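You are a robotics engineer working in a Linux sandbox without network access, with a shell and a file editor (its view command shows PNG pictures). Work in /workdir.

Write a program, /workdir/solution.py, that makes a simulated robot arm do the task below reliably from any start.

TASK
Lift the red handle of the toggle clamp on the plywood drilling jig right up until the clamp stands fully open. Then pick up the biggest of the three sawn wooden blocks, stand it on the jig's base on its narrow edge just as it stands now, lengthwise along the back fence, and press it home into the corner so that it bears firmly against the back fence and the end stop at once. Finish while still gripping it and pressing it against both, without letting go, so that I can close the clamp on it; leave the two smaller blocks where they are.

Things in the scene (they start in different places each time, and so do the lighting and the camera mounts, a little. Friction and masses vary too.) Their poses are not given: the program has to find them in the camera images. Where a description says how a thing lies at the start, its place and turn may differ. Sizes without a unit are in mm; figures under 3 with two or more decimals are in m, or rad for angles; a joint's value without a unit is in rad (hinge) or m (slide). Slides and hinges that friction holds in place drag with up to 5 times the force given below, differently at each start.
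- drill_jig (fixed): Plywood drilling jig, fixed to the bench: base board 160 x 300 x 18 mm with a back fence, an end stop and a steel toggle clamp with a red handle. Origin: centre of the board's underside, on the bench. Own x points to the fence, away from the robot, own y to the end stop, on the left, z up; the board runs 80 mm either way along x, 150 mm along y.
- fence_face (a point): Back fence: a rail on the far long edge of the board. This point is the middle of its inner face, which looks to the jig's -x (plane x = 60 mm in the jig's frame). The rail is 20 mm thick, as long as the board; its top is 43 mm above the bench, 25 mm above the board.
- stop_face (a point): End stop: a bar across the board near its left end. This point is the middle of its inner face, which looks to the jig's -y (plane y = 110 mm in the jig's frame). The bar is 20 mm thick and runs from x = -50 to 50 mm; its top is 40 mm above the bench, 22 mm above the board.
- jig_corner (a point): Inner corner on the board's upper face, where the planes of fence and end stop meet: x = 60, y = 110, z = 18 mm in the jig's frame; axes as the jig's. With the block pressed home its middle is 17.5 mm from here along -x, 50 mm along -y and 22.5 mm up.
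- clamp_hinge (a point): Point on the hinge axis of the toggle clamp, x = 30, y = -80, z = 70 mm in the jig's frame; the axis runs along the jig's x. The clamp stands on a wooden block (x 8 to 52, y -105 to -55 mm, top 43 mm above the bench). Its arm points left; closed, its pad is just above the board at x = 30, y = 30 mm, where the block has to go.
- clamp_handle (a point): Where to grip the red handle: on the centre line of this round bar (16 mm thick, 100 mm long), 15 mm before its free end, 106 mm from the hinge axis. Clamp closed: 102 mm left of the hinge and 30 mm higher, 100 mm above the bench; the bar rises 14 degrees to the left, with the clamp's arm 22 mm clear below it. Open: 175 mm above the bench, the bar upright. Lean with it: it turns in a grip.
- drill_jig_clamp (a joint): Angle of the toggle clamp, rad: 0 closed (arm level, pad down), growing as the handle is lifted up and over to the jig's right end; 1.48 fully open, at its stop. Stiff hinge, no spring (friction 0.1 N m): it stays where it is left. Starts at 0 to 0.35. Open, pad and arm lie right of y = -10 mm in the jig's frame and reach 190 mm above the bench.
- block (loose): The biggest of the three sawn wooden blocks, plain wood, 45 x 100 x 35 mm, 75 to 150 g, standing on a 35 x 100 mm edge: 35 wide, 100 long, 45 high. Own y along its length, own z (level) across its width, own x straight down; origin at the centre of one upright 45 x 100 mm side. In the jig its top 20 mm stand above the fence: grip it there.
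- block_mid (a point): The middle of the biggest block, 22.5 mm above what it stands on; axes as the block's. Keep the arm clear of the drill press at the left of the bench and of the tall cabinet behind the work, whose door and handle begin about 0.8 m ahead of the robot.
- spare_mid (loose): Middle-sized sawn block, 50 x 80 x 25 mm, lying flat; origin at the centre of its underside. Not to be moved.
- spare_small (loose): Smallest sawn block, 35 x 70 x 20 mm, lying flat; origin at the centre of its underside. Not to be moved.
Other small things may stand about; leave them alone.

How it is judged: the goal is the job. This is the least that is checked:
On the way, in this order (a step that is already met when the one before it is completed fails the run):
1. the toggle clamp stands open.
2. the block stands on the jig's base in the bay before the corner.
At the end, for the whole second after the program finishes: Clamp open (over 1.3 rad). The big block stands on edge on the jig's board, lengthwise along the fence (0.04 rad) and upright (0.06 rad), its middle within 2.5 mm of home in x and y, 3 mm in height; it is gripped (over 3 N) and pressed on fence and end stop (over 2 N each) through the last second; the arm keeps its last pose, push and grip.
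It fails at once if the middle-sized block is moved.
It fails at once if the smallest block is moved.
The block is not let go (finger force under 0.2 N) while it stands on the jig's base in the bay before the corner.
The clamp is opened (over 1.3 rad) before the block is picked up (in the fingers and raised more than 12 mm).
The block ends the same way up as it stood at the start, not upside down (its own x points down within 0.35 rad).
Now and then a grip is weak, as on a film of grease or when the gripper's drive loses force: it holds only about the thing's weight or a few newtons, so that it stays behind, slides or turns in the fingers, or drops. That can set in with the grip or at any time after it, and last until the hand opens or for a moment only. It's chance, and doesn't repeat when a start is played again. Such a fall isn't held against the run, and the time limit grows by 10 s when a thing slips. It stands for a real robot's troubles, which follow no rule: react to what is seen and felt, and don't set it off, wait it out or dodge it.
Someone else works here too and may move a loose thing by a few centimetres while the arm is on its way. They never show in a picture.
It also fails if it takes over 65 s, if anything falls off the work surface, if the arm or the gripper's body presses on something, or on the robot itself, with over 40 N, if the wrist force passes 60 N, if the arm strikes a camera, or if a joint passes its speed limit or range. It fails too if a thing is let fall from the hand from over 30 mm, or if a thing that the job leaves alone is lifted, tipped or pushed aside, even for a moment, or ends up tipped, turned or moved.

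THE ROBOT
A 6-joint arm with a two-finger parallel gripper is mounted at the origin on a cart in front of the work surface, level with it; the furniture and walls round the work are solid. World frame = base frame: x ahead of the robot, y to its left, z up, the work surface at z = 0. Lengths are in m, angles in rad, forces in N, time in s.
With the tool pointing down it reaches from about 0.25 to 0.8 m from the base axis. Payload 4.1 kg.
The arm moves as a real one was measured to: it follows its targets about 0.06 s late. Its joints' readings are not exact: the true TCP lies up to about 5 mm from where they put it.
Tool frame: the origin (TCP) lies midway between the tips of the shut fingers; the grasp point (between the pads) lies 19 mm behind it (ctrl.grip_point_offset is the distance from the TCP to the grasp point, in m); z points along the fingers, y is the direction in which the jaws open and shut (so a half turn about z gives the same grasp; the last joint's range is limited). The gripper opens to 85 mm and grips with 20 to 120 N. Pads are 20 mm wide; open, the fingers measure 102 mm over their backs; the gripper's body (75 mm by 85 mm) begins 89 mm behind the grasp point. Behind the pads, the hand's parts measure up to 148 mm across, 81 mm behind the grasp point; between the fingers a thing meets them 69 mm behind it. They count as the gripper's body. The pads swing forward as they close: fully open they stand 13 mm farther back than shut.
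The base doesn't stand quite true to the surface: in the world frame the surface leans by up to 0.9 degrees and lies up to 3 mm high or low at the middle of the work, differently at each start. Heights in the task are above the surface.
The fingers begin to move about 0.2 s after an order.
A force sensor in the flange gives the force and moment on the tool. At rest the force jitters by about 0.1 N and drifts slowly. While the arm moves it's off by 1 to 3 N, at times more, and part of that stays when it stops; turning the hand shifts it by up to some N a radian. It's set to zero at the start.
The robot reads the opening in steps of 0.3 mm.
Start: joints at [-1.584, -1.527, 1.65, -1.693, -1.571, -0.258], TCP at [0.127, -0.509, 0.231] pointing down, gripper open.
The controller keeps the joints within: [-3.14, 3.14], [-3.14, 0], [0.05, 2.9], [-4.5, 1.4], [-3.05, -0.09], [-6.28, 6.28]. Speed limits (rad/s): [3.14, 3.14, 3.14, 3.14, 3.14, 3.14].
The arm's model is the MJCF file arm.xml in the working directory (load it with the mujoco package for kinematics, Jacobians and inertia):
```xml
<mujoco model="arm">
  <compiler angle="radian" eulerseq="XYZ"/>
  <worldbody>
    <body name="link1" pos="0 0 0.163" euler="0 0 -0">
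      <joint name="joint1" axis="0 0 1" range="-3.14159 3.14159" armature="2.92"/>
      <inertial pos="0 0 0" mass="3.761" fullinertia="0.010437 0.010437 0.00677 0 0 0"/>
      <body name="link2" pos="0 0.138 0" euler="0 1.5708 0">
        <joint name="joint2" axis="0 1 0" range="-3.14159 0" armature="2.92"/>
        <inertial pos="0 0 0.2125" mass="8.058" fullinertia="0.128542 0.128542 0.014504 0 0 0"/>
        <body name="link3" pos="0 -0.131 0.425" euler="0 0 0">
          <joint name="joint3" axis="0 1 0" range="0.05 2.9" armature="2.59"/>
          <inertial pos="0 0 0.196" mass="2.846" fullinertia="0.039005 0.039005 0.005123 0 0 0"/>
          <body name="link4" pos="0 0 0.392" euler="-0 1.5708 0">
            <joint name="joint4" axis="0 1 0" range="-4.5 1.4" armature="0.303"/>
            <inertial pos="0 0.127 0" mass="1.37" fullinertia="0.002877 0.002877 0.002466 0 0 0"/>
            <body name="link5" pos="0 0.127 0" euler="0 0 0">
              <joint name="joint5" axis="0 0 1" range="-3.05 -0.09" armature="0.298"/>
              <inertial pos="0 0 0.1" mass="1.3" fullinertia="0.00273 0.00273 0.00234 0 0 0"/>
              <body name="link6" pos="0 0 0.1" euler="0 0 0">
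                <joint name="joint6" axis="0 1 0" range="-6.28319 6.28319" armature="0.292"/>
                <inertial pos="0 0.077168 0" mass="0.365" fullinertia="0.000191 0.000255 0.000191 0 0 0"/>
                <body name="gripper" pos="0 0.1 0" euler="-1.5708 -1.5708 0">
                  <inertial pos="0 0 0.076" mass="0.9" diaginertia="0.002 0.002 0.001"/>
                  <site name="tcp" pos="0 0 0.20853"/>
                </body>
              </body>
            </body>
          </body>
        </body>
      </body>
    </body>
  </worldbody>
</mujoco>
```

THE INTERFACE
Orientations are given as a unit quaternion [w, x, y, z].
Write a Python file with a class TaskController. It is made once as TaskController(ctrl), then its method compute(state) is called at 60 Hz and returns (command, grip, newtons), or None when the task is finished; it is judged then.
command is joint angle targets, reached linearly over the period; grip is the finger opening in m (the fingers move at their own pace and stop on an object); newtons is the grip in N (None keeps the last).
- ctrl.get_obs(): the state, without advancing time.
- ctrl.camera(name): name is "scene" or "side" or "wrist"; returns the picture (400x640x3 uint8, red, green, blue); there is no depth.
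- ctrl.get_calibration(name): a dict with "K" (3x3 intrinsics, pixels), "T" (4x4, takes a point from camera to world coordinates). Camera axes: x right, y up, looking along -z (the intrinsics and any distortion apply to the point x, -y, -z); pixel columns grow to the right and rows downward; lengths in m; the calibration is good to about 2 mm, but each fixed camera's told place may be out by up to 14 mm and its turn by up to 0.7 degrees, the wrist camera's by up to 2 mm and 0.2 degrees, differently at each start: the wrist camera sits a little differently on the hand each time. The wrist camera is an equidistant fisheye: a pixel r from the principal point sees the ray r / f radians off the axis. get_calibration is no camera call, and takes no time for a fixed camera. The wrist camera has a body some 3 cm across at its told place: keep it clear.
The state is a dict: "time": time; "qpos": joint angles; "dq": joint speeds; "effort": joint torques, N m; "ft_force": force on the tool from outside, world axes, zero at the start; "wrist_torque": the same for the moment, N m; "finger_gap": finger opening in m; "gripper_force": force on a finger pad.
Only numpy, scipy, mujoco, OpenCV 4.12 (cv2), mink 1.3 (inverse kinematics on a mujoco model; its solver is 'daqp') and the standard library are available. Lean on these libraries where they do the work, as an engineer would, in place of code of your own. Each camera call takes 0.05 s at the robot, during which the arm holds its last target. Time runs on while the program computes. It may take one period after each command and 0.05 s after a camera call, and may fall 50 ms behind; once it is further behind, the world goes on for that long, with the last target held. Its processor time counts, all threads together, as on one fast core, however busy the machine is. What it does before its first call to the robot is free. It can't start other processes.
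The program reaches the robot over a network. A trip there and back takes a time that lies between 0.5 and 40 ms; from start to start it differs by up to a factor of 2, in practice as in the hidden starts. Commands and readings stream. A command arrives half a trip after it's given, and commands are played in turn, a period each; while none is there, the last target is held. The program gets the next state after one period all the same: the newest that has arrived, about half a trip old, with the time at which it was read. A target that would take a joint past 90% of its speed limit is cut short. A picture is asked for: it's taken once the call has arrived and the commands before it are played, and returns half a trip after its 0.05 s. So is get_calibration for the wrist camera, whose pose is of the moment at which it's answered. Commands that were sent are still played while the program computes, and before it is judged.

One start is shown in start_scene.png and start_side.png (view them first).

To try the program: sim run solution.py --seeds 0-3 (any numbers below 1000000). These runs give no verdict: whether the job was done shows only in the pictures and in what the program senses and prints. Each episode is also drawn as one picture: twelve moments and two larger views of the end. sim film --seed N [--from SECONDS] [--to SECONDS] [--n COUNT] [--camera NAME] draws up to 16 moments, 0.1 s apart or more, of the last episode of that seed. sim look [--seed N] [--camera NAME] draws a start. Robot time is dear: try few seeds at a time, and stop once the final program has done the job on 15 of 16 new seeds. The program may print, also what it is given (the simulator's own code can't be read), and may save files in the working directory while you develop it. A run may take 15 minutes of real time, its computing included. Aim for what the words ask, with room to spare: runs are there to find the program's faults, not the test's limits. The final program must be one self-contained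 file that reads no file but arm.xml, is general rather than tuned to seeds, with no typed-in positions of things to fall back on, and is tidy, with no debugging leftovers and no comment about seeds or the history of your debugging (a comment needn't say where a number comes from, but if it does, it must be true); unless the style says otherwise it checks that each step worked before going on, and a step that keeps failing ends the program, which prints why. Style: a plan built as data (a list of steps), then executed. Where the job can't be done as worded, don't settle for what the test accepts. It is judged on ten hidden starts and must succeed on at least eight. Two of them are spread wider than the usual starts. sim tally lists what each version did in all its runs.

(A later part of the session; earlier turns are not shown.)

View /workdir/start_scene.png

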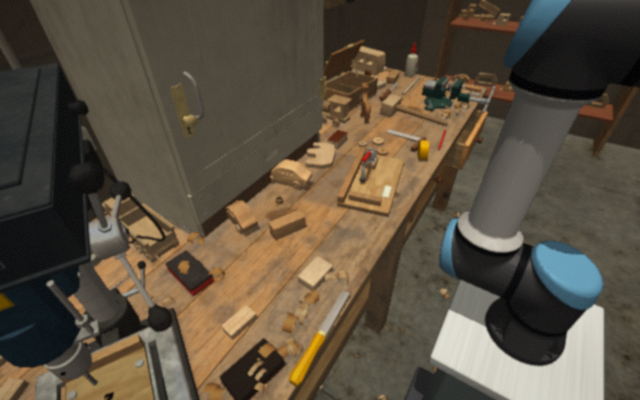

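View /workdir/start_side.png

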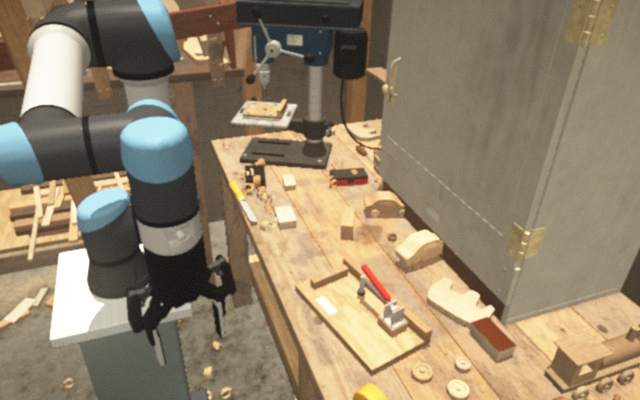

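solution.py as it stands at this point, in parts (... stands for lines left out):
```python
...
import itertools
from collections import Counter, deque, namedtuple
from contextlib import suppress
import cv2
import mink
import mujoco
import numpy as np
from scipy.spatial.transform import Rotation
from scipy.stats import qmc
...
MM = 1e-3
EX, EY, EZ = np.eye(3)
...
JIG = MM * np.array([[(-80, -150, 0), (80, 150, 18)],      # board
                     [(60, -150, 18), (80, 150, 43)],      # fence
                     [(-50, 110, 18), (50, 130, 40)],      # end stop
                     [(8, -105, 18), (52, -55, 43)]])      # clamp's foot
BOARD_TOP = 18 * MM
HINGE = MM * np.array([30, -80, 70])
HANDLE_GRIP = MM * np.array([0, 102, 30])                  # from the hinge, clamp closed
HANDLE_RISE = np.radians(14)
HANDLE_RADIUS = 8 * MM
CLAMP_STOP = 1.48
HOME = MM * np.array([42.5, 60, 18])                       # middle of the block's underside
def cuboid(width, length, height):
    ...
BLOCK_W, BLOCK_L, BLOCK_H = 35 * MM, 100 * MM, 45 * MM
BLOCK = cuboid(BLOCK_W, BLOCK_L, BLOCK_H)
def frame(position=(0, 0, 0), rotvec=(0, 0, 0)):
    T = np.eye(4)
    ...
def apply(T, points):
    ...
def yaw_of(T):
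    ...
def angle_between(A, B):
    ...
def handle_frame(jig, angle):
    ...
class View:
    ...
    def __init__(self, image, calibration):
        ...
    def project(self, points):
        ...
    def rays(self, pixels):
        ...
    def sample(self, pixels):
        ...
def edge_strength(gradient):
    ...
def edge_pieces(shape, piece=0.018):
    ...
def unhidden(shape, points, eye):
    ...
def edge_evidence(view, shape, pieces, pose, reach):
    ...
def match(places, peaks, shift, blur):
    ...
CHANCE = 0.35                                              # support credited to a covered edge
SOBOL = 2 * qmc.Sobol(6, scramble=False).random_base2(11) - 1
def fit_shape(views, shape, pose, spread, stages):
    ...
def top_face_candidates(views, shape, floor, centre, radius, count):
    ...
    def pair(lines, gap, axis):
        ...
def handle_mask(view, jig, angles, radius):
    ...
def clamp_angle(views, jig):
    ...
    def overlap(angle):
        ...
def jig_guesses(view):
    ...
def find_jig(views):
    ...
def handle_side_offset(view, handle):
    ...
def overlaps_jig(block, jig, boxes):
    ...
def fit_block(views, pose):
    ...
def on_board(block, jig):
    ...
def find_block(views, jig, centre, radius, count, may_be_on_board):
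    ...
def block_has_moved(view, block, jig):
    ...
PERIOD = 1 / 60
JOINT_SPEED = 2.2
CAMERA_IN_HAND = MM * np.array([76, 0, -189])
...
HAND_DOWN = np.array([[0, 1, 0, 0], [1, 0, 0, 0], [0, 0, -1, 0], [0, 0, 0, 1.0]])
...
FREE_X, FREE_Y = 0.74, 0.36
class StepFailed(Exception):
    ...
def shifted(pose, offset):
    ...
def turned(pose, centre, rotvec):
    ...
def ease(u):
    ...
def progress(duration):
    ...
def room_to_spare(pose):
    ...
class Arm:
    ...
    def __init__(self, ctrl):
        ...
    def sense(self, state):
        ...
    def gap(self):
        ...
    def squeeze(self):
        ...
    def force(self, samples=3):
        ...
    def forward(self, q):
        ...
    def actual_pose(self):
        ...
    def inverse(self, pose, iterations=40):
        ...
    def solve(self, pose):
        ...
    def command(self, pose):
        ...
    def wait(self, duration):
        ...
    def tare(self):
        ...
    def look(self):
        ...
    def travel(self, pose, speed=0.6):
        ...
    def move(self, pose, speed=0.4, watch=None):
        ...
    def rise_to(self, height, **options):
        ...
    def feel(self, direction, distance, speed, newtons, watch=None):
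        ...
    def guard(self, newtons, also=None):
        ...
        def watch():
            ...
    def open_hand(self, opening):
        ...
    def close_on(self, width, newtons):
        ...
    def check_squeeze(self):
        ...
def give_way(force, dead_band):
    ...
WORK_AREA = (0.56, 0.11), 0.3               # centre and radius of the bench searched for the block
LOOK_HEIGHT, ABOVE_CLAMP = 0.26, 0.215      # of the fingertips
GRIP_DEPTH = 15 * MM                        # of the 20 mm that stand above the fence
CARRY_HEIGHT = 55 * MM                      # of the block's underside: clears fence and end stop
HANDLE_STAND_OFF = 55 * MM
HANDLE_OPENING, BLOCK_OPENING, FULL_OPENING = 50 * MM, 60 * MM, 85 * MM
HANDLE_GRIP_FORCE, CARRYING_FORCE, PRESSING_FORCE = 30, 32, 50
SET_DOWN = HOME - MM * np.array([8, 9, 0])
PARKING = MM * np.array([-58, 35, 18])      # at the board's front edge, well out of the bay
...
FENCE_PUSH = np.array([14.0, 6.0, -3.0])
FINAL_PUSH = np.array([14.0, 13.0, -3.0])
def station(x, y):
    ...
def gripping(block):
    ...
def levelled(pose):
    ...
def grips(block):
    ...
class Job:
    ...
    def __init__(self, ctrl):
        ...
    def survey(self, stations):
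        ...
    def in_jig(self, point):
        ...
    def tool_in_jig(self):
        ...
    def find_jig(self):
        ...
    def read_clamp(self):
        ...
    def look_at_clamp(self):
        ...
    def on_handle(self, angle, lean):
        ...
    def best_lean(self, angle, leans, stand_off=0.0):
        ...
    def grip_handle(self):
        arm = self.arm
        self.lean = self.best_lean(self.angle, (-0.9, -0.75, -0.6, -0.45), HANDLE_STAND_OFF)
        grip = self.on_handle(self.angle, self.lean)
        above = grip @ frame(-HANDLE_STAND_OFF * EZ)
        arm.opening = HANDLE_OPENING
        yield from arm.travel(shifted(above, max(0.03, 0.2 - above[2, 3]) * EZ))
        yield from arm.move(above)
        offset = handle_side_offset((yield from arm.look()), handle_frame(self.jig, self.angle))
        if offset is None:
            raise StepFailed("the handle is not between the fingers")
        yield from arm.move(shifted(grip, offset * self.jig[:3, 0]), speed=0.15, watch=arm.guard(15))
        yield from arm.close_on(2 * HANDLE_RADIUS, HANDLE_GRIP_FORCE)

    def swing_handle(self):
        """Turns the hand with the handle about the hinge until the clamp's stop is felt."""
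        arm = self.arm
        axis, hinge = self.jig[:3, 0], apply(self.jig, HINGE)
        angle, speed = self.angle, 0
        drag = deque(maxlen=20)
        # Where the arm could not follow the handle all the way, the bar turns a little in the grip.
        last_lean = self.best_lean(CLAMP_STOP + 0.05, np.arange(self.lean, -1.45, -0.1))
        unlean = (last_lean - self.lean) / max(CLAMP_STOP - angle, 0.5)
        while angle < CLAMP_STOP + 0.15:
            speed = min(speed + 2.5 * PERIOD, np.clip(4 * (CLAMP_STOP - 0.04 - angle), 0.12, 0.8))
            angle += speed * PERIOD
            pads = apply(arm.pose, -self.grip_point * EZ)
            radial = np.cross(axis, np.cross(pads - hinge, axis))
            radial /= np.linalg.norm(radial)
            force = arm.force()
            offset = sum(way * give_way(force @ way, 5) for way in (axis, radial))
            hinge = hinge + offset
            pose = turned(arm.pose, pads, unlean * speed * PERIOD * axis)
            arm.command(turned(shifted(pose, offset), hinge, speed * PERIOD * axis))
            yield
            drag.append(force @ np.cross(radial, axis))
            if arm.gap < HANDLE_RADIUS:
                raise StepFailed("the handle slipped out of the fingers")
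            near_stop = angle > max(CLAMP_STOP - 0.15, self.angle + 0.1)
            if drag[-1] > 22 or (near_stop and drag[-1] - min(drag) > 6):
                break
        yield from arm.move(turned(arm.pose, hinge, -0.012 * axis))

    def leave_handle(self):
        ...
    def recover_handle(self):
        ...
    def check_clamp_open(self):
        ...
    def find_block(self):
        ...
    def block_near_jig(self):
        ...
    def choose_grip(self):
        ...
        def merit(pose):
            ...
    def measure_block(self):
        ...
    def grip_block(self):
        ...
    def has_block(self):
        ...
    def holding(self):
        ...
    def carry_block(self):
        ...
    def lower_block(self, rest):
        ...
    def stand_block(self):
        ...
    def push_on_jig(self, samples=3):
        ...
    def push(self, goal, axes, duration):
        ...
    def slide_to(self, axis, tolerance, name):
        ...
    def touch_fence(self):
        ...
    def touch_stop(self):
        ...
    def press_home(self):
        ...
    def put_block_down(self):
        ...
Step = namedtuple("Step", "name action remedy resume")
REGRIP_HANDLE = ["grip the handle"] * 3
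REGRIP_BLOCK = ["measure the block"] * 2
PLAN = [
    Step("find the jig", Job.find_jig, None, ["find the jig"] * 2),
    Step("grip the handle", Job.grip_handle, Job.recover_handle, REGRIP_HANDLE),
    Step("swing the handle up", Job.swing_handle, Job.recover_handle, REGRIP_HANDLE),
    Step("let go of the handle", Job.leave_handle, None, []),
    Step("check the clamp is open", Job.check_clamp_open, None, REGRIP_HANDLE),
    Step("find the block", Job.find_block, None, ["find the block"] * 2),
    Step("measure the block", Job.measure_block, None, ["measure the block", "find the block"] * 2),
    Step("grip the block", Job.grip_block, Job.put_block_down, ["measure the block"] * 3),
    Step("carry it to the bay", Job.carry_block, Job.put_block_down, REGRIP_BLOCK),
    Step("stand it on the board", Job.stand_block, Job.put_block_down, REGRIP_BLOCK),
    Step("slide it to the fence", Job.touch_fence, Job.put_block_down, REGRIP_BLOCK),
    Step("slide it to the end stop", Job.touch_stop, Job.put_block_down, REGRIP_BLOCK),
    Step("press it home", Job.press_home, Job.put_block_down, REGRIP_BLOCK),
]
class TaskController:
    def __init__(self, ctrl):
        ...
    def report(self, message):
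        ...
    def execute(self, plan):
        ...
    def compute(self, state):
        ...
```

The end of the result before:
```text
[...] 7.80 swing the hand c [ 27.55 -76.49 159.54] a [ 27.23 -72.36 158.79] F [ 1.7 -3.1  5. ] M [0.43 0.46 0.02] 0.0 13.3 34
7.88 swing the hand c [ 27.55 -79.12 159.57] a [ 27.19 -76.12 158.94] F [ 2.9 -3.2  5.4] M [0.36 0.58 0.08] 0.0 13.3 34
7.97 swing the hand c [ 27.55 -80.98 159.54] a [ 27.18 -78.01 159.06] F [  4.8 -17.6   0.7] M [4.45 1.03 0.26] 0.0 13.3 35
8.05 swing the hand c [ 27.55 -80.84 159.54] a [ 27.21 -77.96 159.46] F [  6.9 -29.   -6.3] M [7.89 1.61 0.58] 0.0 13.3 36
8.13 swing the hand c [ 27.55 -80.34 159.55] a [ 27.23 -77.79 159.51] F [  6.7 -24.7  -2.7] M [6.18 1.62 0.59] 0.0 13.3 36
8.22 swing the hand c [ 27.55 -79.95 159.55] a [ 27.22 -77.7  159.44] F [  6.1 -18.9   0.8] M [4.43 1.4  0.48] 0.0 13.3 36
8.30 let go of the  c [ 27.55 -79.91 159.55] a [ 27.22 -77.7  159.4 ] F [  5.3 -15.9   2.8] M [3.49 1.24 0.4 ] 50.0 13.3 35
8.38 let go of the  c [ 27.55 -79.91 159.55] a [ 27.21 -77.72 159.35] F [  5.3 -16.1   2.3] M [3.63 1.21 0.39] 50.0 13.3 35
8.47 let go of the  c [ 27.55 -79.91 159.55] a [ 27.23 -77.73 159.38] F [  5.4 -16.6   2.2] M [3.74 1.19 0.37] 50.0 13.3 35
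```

```bash
cd /workdir; cat > t10.py <<'E'
from solution import *
import pickle,glob
for f in sorted(glob.glob('data/run_[3467]*')):
    L=pickle.load(open(f,'rb')); V=[View(v[1],v[2]) for v in L['views'][:3]]; j=L['jig']
    S=[s for s in L['states'] if s[5].startswith('swing')]
    H=apply(j,HINGE); Ji=np.linalg.inv(j)
    def ang(p): d=apply(Ji,apply(p,-.0188*EZ))-HINGE; return np.arctan2(d[2],d[1])-np.arctan2(30,102)
    print(f[5:],'a01 %.2f (%.2f) a2 %.2f (%.2f) a012 %.2f'%(*clamp_angle(V[:2],j),*clamp_angle(V[2:],j),clamp_angle(V,j)[0]),'start %.2f end %.2f'%(ang(S[0][1]),ang(S[-1][1])),'handturn %.2f'%angle_between(S[0][1],S[-1][1]), np.round(Rotation.from_matrix(j[:3,:3]).as_rotvec(),3))
E
python t10.py
```

View /workdir/m1.png

```text
run_3_179.pkl a01 0.34 (0.83) a2 0.34 (0.76) a012 0.34 start 0.34 end 1.52 handturn 1.18 [-0.012  0.009  0.247]
run_3_205.pkl a01 0.30 (0.76) a2 0.24 (0.84) a012 0.24 start 0.30 end 1.56 handturn 1.26 [-0.008 -0.007  0.037]
run_3_216.pkl a01 0.04 (0.83) a2 0.02 (0.67) a012 0.02 start 0.04 end 1.50 handturn 1.45 [ 0.008 -0.009  0.094]
run_3_243.pkl a01 0.05 (0.83) a2 0.05 (0.64) a012 0.05 start 0.05 end 1.50 handturn 1.45 [ 0.001 -0.011  0.186]
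run_3_245.pkl a01 0.33 (0.81) a2 0.35 (0.81) a012 0.35 start 0.33 end 1.48 handturn 1.15 [0.003 0.003 0.125]
run_3_274.pkl a01 0.14 (0.82) a2 0.12 (0.69) a012 0.13 start 0.14 end 1.53 handturn 1.39 [ 0.003 -0.015  0.081]
run_4_216.pkl a01 0.04 (0.83) a2 0.02 (0.67) a012 0.02 start 0.04 end 1.50 handturn 1.45 [ 0.008 -0.009  0.094]
run_6_1747.pkl a01 0.22 (0.83) a2 0.23 (0.83) a012 0.23 start 0.22 end 1.50 handturn 1.27 [-0.008 -0.003  0.117]
run_6_2002.pkl a01 0.15 (0.82) a2 0.13 (0.65) a012 0.14 start 0.15 end 1.52 handturn 1.37 [-0.006 -0.01   0.065]
run_6_2142.pkl a01 0.08 (0.83) a2 0.07 (0.60) a012 0.07 start 0.08 end 1.50 handturn 1.41 [ 0.01  -0.013  0.12 ]
run_6_2493.pkl a01 0.20 (0.80) a2 0.22 (0.68) a012 0.22 start 0.20 end 1.51 handturn 1.31 [ 0.009 -0.018  0.025]
run_6_2722.pkl a01 -0.01 (0.81) a2 0.02 (0.73) a012 0.02 start -0.01 end 1.47 handturn 1.46 [-0.004 -0.013  0.09 ]
run_6_2726.pkl a01 0.07 (0.77) a2 0.07 (0.62) a012 0.07 start 0.07 end 1.51 handturn 1.44 [-0.016 -0.028  0.022]
run_6_2900.pkl a01 0.18 (0.80) a2 0.21 (0.81) a012 0.20 start 0.18 end 1.50 handturn 1.32 [ 0.007 -0.018  0.058]
run_6_2992.pkl a01 0.25 (0.84) a2 0.25 (0.82) a012 0.25 start 0.25 end 1.51 handturn 1.26 [-0.009  0.008  0.267]
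run_7_1309.pkl a01 0.04 (0.81) a2 0.16 (0.70) a012 0.16 start 0.04 end 1.38 handturn 1.34 [-0.008 -0.006  0.193]
```

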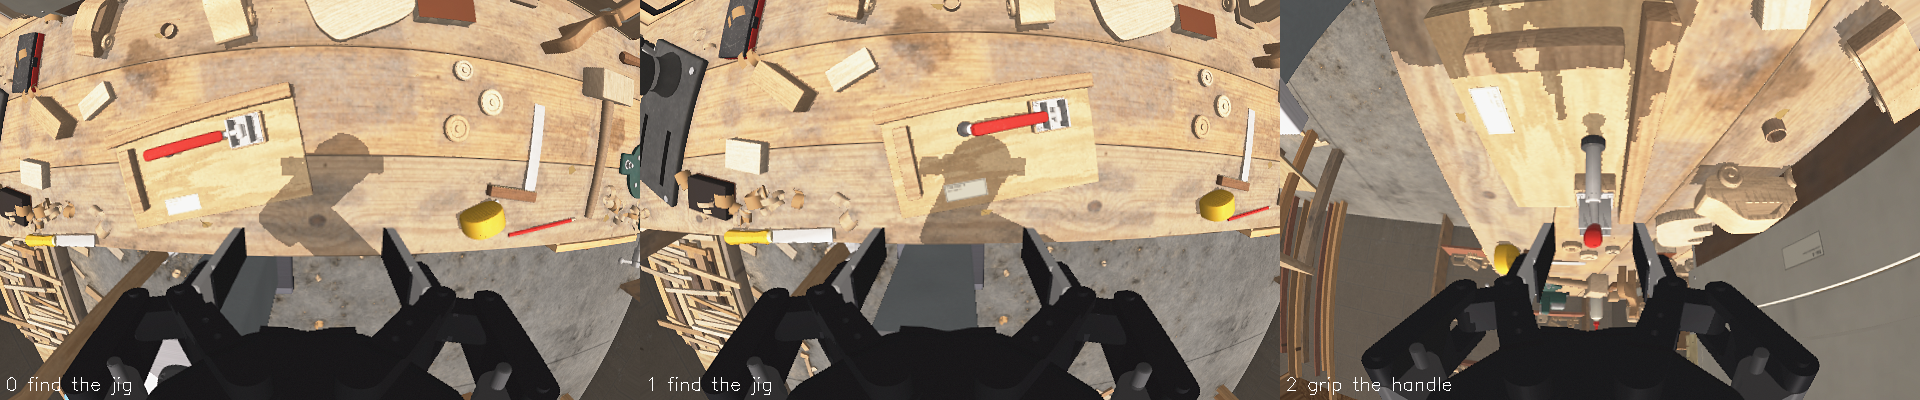

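```bash
cd /workdir; python - <<'E'
s=open('solution.py').read()
def rep(a,b):
    global s
    assert s.count(a)==1,(s.count(a),a); s=s.replace(a,b)
rep("""        grip = self.on_handle(self.angle, self.lean)
        above = grip @ frame(-HANDLE_STAND_OFF * EZ)
""","""        above = self.on_handle(self.angle, self.lean) @ frame(-HANDLE_STAND_OFF * EZ)
""")
rep("""        offset = handle_side_offset((yield from arm.look()), handle_frame(self.jig, self.angle))
""","""        self.views.append((yield from arm.look()))         # seen end on, the bar shows its angle best
        self.read_clamp()
        offset = handle_side_offset(self.views[-1], handle_frame(self.jig, self.angle))
""")
rep("""        yield from arm.move(shifted(grip, offset * self.jig[:3, 0]), speed=0.15, watch=arm.guard(15))
""","""        grip = shifted(self.on_handle(self.angle, self.lean), offset * self.jig[:3, 0])
        yield from arm.move(grip, speed=0.15, watch=arm.guard(15))
""")
rep("np.clip(4 * (CLAMP_STOP - 0.04 - angle), 0.12, 0.8)","np.clip(4 * (CLAMP_STOP - 0.08 - angle), 0.12, 0.8)")
open('solution.py','w').write(s)
E
sim run solution.py --seeds 113,200-206 | grep -v drawn
```

```text
seed 113: ran (34.74 s, 0.89 s of it while the program computed)
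  peaks (forces smoothed over 0.04 s; joint_speed as a share of its limit): {'wrist_N': 18.56, 'joint_speed': 0.69}
  printed:
     33.4 s  done: clamp open at 1.49 rad; block gripped with 50 N, pushed towards the fence with 14 N and the end stop with 13 N
seed 200: ran (34.76 s, 0.97 s of it while the program computed)
  peaks (forces smoothed over 0.04 s; joint_speed as a share of its limit): {'wrist_N': 18.81, 'joint_speed': 0.68}
  printed:
     33.4 s  done: clamp open at 1.47 rad; block gripped with 50 N, pushed towards the fence with 14 N and the end stop with 13 N
seed 201: ran (36.17 s, 0.79 s of it while the program computed)
  peaks (forces smoothed over 0.04 s; joint_speed as a share of its limit): {'wrist_N': 19.92, 'joint_speed': 0.69}
  printed:
     34.9 s  done: clamp open at 1.48 rad; block gripped with 50 N, pushed towards the fence with 14 N and the end stop with 12 N
seed 202: ran (36.1 s, 0.99 s of it while the program computed)
  peaks (forces smoothed over 0.04 s; joint_speed as a share of its limit): {'wrist_N': 22.05, 'joint_speed': 0.69}
  printed:
     34.8 s  done: clamp open at 1.47 rad; block gripped with 50 N, pushed towards the fence with 14 N and the end stop with 12 N
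seed 203: ran (36.63 s, 1.01 s of it while the program computed)
  peaks (forces smoothed over 0.04 s; joint_speed as a share of its limit): {'wrist_N': 20.58, 'joint_speed': 0.69}; upsets: ['block was moved 23 mm at 18.1 s']
  printed:
     35.3 s  done: clamp open at 1.49 rad; block gripped with 50 N, pushed towards the fence with 14 N and the end stop with 12 N
seed 204: ran (35.97 s, 0.89 s of it while the program computed)
  peaks (forces smoothed over 0.04 s; joint_speed as a share of its limit): {'wrist_N': 18.34, 'joint_speed': 0.69}
  printed:
     34.6 s  done: clamp open at 1.47 rad; block gripped with 50 N, pushed towards the fence with 14 N and the end stop with 12 N
seed 205: ran (55.44 s, 1.42 s of it while the program computed)
  peaks (forces smoothed over 0.04 s; joint_speed as a share of its limit): {'wrist_N': 18.64, 'joint_speed': 0.69}; upsets: ['block was moved 21 mm at 16.6 s']
  printed:
     21.9 s  could not grip the block: the fingers grip with only 9 N
     34.3 s  could not stand it on the board: the block slides in the fingers
     54.1 s  done: clamp open at 1.50 rad; block gripped with 50 N, pushed towards the fence with 14 N and the end stop with 13 N
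seed 206: ran (37.25 s, 0.94 s of it while the program computed)
  peaks (forces smoothed over 0.04 s; joint_speed as a share of its limit): {'wrist_N': 22.55, 'joint_speed': 0.69}; upsets: ['block was moved 22 mm at 17.4 s']
  printed:
     35.9 s  done: clamp open at 1.48 rad; block gripped with 50 N, pushed towards the fence with 14 N and the end stop with 12 N
8 run
```

```bash
cd /workdir; sim run solution.py --seeds 207-215 | grep -v drawn; sim tally solution.py; python -c "
import cv2,glob,numpy as np
F=sorted(glob.glob('pics/film_*_2[01][0-9].png'),key=lambda f:f[-7:])
T=[]
for f in F:
    im=cv2.imread(f); t=np.hstack([cv2.resize(im[810:1000,220:370],(237,300),interpolation=cv2.INTER_CUBIC),im[780:1080,810:1050]]); cv2.putText(t,f[-7:-4],(3,20),0,.7,(255,255,255),2); T.append(t)
cv2.imwrite('m1.png',np.vstack([np.hstack(T[i:i+4]) for i in range(0,16,4)]))
cv2.imwrite('m2.png',np.vstack([np.hstack([np.hstack([(im:=cv2.imread(f))[60:210,70:220],im[510:660,970:1120]]) for f in F[i:i+4]]) for i in range(0,16,4)]).repeat(3,0).repeat(3,1)[::2,::2])"; grep -n -i "seed\|debug\|open(" solution.py
```

View /workdir/m1.png

View /workdir/m2.png

```text
seed 207: ran (35.22 s, 0.87 s of it while the program computed)
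  peaks (forces smoothed over 0.04 s; joint_speed as a share of its limit): {'wrist_N': 18.58, 'joint_speed': 0.69}; upsets: ['block was moved 16 mm at 2.9 s']
  printed:
     33.9 s  done: clamp open at 1.45 rad; block gripped with 50 N, pushed towards the fence with 14 N and the end stop with 13 N
seed 208: ran (39.33 s, 0.95 s of it while the program computed)
  peaks (forces smoothed over 0.04 s; joint_speed as a share of its limit): {'wrist_N': 18.63, 'joint_speed': 0.7}
  printed:
     38.0 s  done: clamp open at 1.47 rad; block gripped with 49 N, pushed towards the fence with 14 N and the end stop with 12 N
seed 209: ran (35.82 s, 0.78 s of it while the program computed)
  peaks (forces smoothed over 0.04 s; joint_speed as a share of its limit): {'wrist_N': 18.45, 'joint_speed': 0.69}
  printed:
     34.5 s  done: clamp open at 1.48 rad; block gripped with 50 N, pushed towards the fence with 14 N and the end stop with 13 N
seed 210: ran (36.84 s, 0.98 s of it while the program computed)
  peaks (forces smoothed over 0.04 s; joint_speed as a share of its limit): {'wrist_N': 19.99, 'joint_speed': 0.69}; upsets: ['block was moved 23 mm at 17.2 s']
  printed:
     35.5 s  done: clamp open at 1.47 rad; block gripped with 50 N, pushed towards the fence with 14 N and the end stop with 12 N
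seed 211: ran (38.61 s, 1.19 s of it while the program computed)
  peaks (forces smoothed over 0.04 s; joint_speed as a share of its limit): {'wrist_N': 18.01, 'joint_speed': 0.69}; upsets: ['block was moved 22 mm at 19.6 s']
  printed:
     37.3 s  done: clamp open at 1.47 rad; block gripped with 49 N, pushed towards the fence with 14 N and the end stop with 12 N
seed 212: ran (35.64 s, 1.01 s of it while the program computed)
  peaks (forces smoothed over 0.04 s; joint_speed as a share of its limit): {'wrist_N': 18.25, 'joint_speed': 0.69}
  printed:
     34.3 s  done: clamp open at 1.49 rad; block gripped with 50 N, pushed towards the fence with 14 N and the end stop with 12 N
seed 213: ran (35.44 s, 0.93 s of it while the program computed)
  peaks (forces smoothed over 0.04 s; joint_speed as a share of its limit): {'wrist_N': 18.54, 'joint_speed': 0.69}
  printed:
     34.1 s  done: clamp open at 1.48 rad; block gripped with 50 N, pushed towards the fence with 14 N and the end stop with 13 N
seed 214: ran (36.95 s, 1.03 s of it while the program computed)
  peaks (forces smoothed over 0.04 s; joint_speed as a share of its limit): {'wrist_N': 25.91, 'joint_speed': 0.69}; upsets: ['block was moved 24 mm at 14.5 s']
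  printed:
     35.6 s  done: clamp open at 1.47 rad; block gripped with 50 N, pushed towards the fence with 14 N and the end stop with 12 N
seed 215: ran (38.7 s, 1.32 s of it while the program computed)
  peaks (forces smoothed over 0.04 s; joint_speed as a share of its limit): {'wrist_N': 19.84, 'joint_speed': 0.69}; upsets: ['block was moved 25 mm at 14.6 s']
  printed:
     15.0 s  could not find the block: no block of the right size stands on edge in sight
     37.4 s  done: clamp open at 1.47 rad; block gripped with 50 N, pushed towards the fence with 14 N and the end stop with 12 N
9 run
version 1, probe.py: 1 runs, on seeds 1; peak wrist force 0 N, highest fall 0 mm, largest shift of a thing to be left alone 0 mm
version 2, survey.py: 6 runs, on seeds 0-5; peak wrist force 5 N, highest fall 0 mm, largest shift of a thing to be left alone 0 mm
version 3, dev.py: 2 runs, on seeds 0-1; peak wrist force 17 N, highest fall 31 mm, largest shift of a thing to be left alone 3 mm
version 4, dev.py: 3 runs, on seeds 0-2; peak wrist force 18 N, highest fall 0 mm, largest shift of a thing to be left alone 0 mm
version 5, dev.py: 6 runs, on seeds 3-8; peak wrist force 20 N, highest fall 0 mm, largest shift of a thing to be left alone 0 mm
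version 6, dev.py: 1 runs, on seeds 5; peak wrist force 20 N, highest fall 0 mm, largest shift of a thing to be left alone 0 mm
version 7, dev.py: 4 runs, on seeds 3-4,7-8; peak wrist force 21 N, highest fall 36 mm, largest shift of a thing to be left alone 0 mm
version 8, dev.py: 8 runs, on seeds 10-17; peak wrist force 23 N, highest fall 0 mm, largest shift of a thing to be left alone 0 mm
version 9, solution.py: 16 runs, on seeds 100-115; peak wrist force 38 N, highest fall 0 mm, largest shift of a thing to be left alone 0 mm
version 10, dev.py: 1 runs, on seeds 113; peak wrist force 30 N, highest fall 0 mm, largest shift of a thing to be left alone 0 mm
version 11, solution.py as it stands: 17 runs, on seeds 113,200-215; peak wrist force 26 N, highest fall 0 mm, largest shift of a thing to be left alone 0 mm
698:    def check_clamp_open(self):
```

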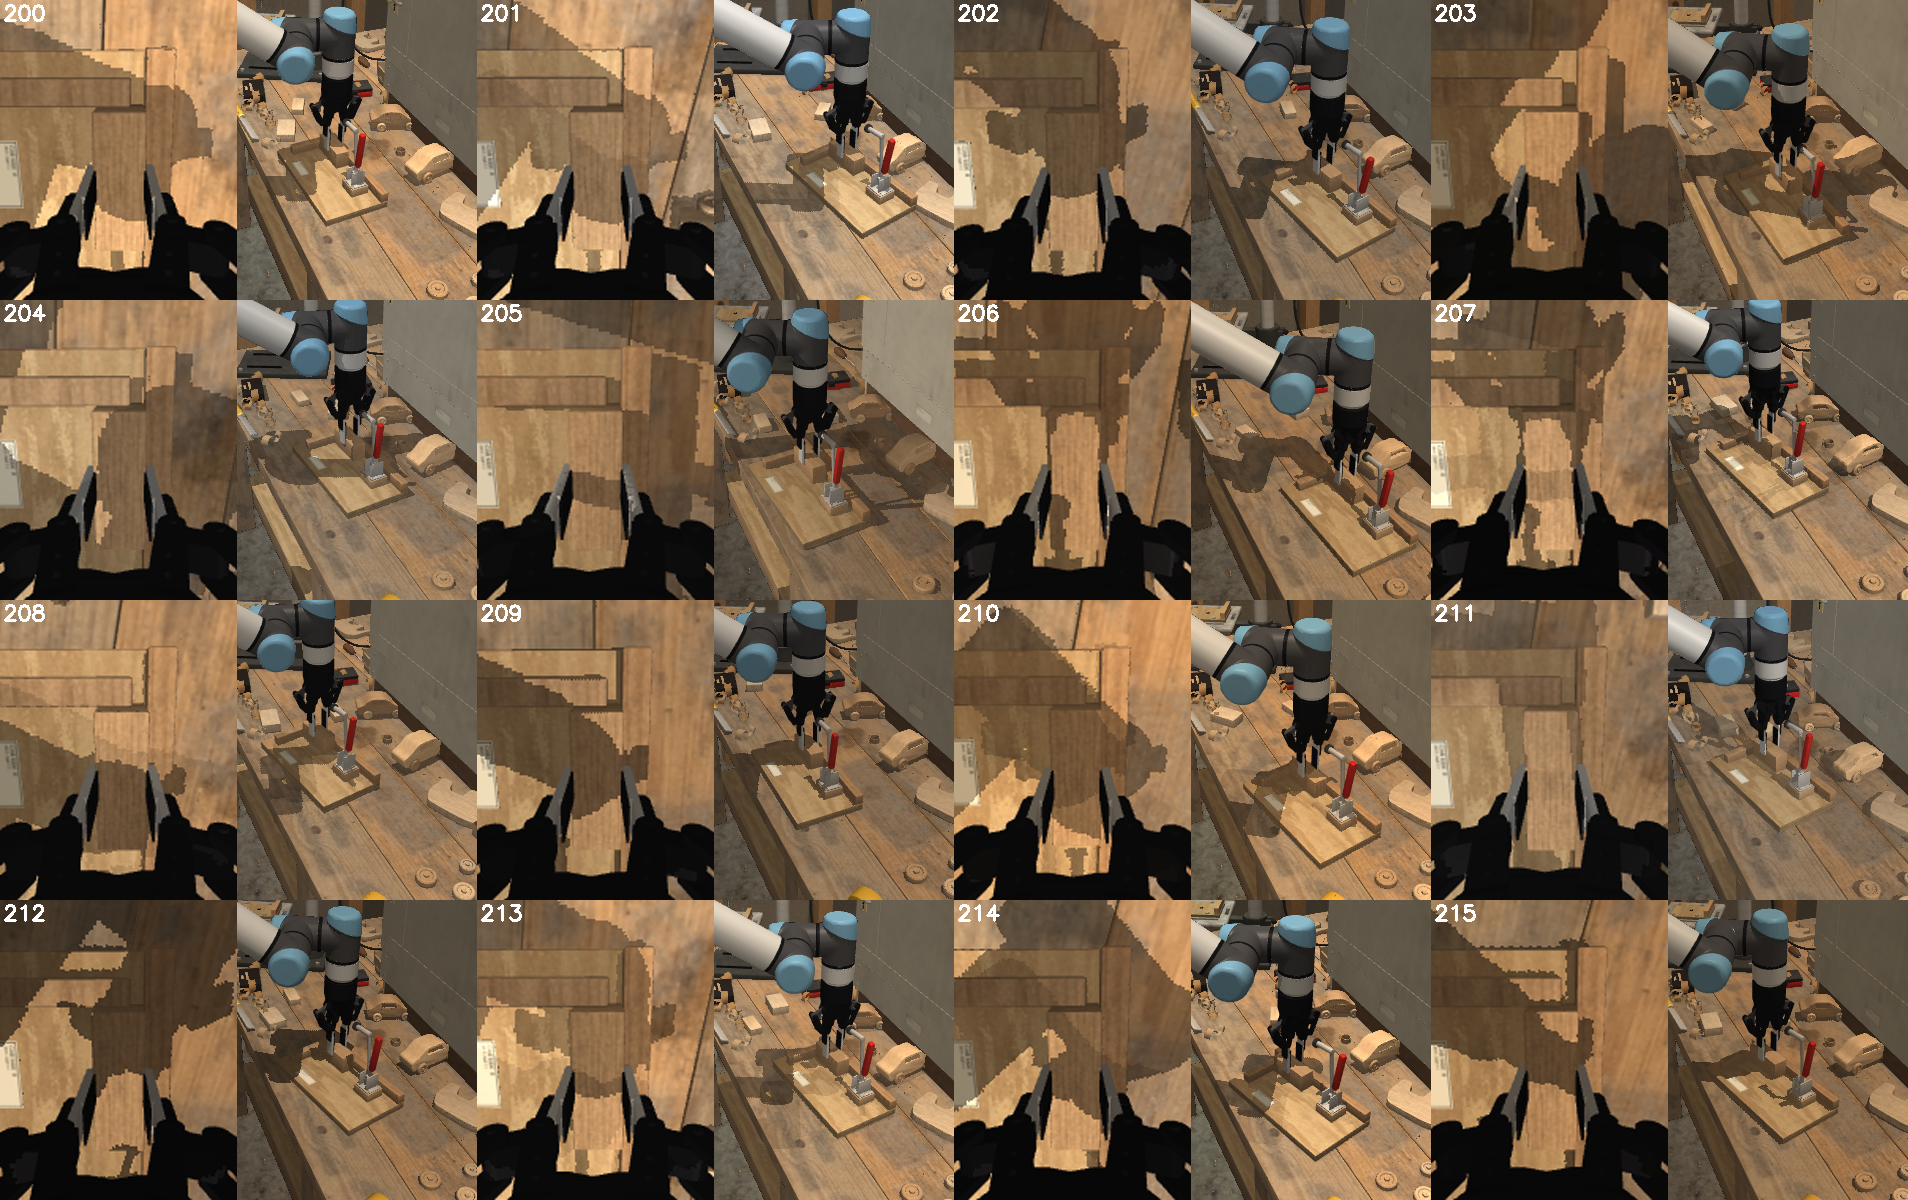

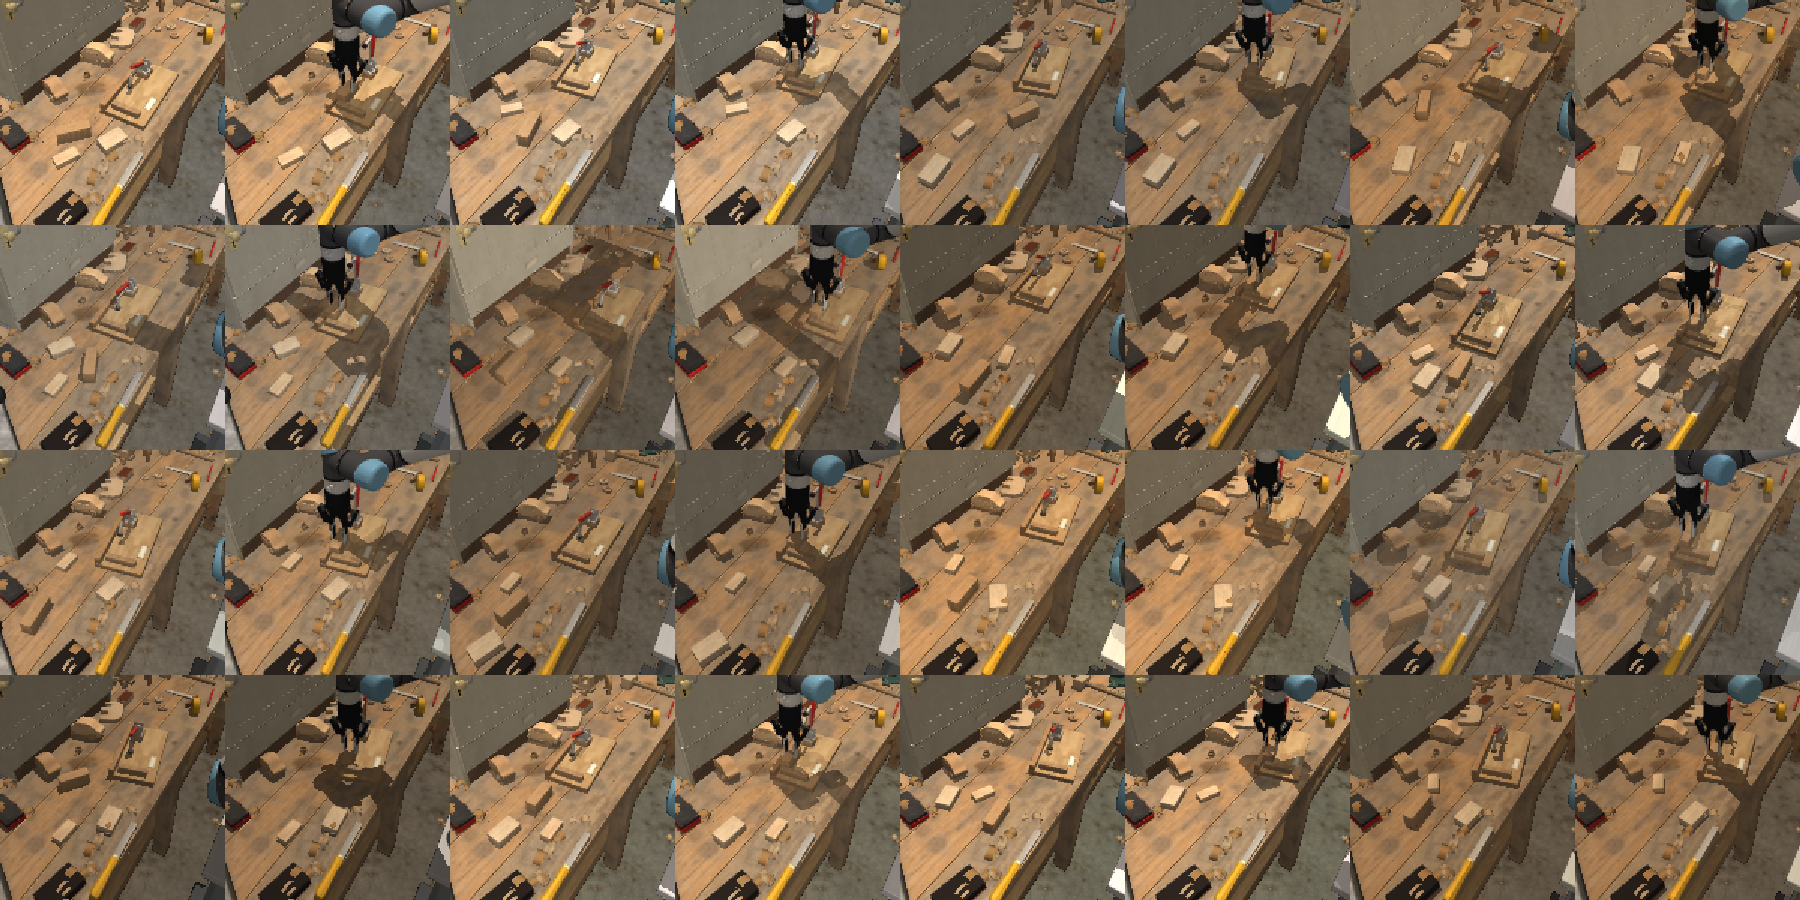

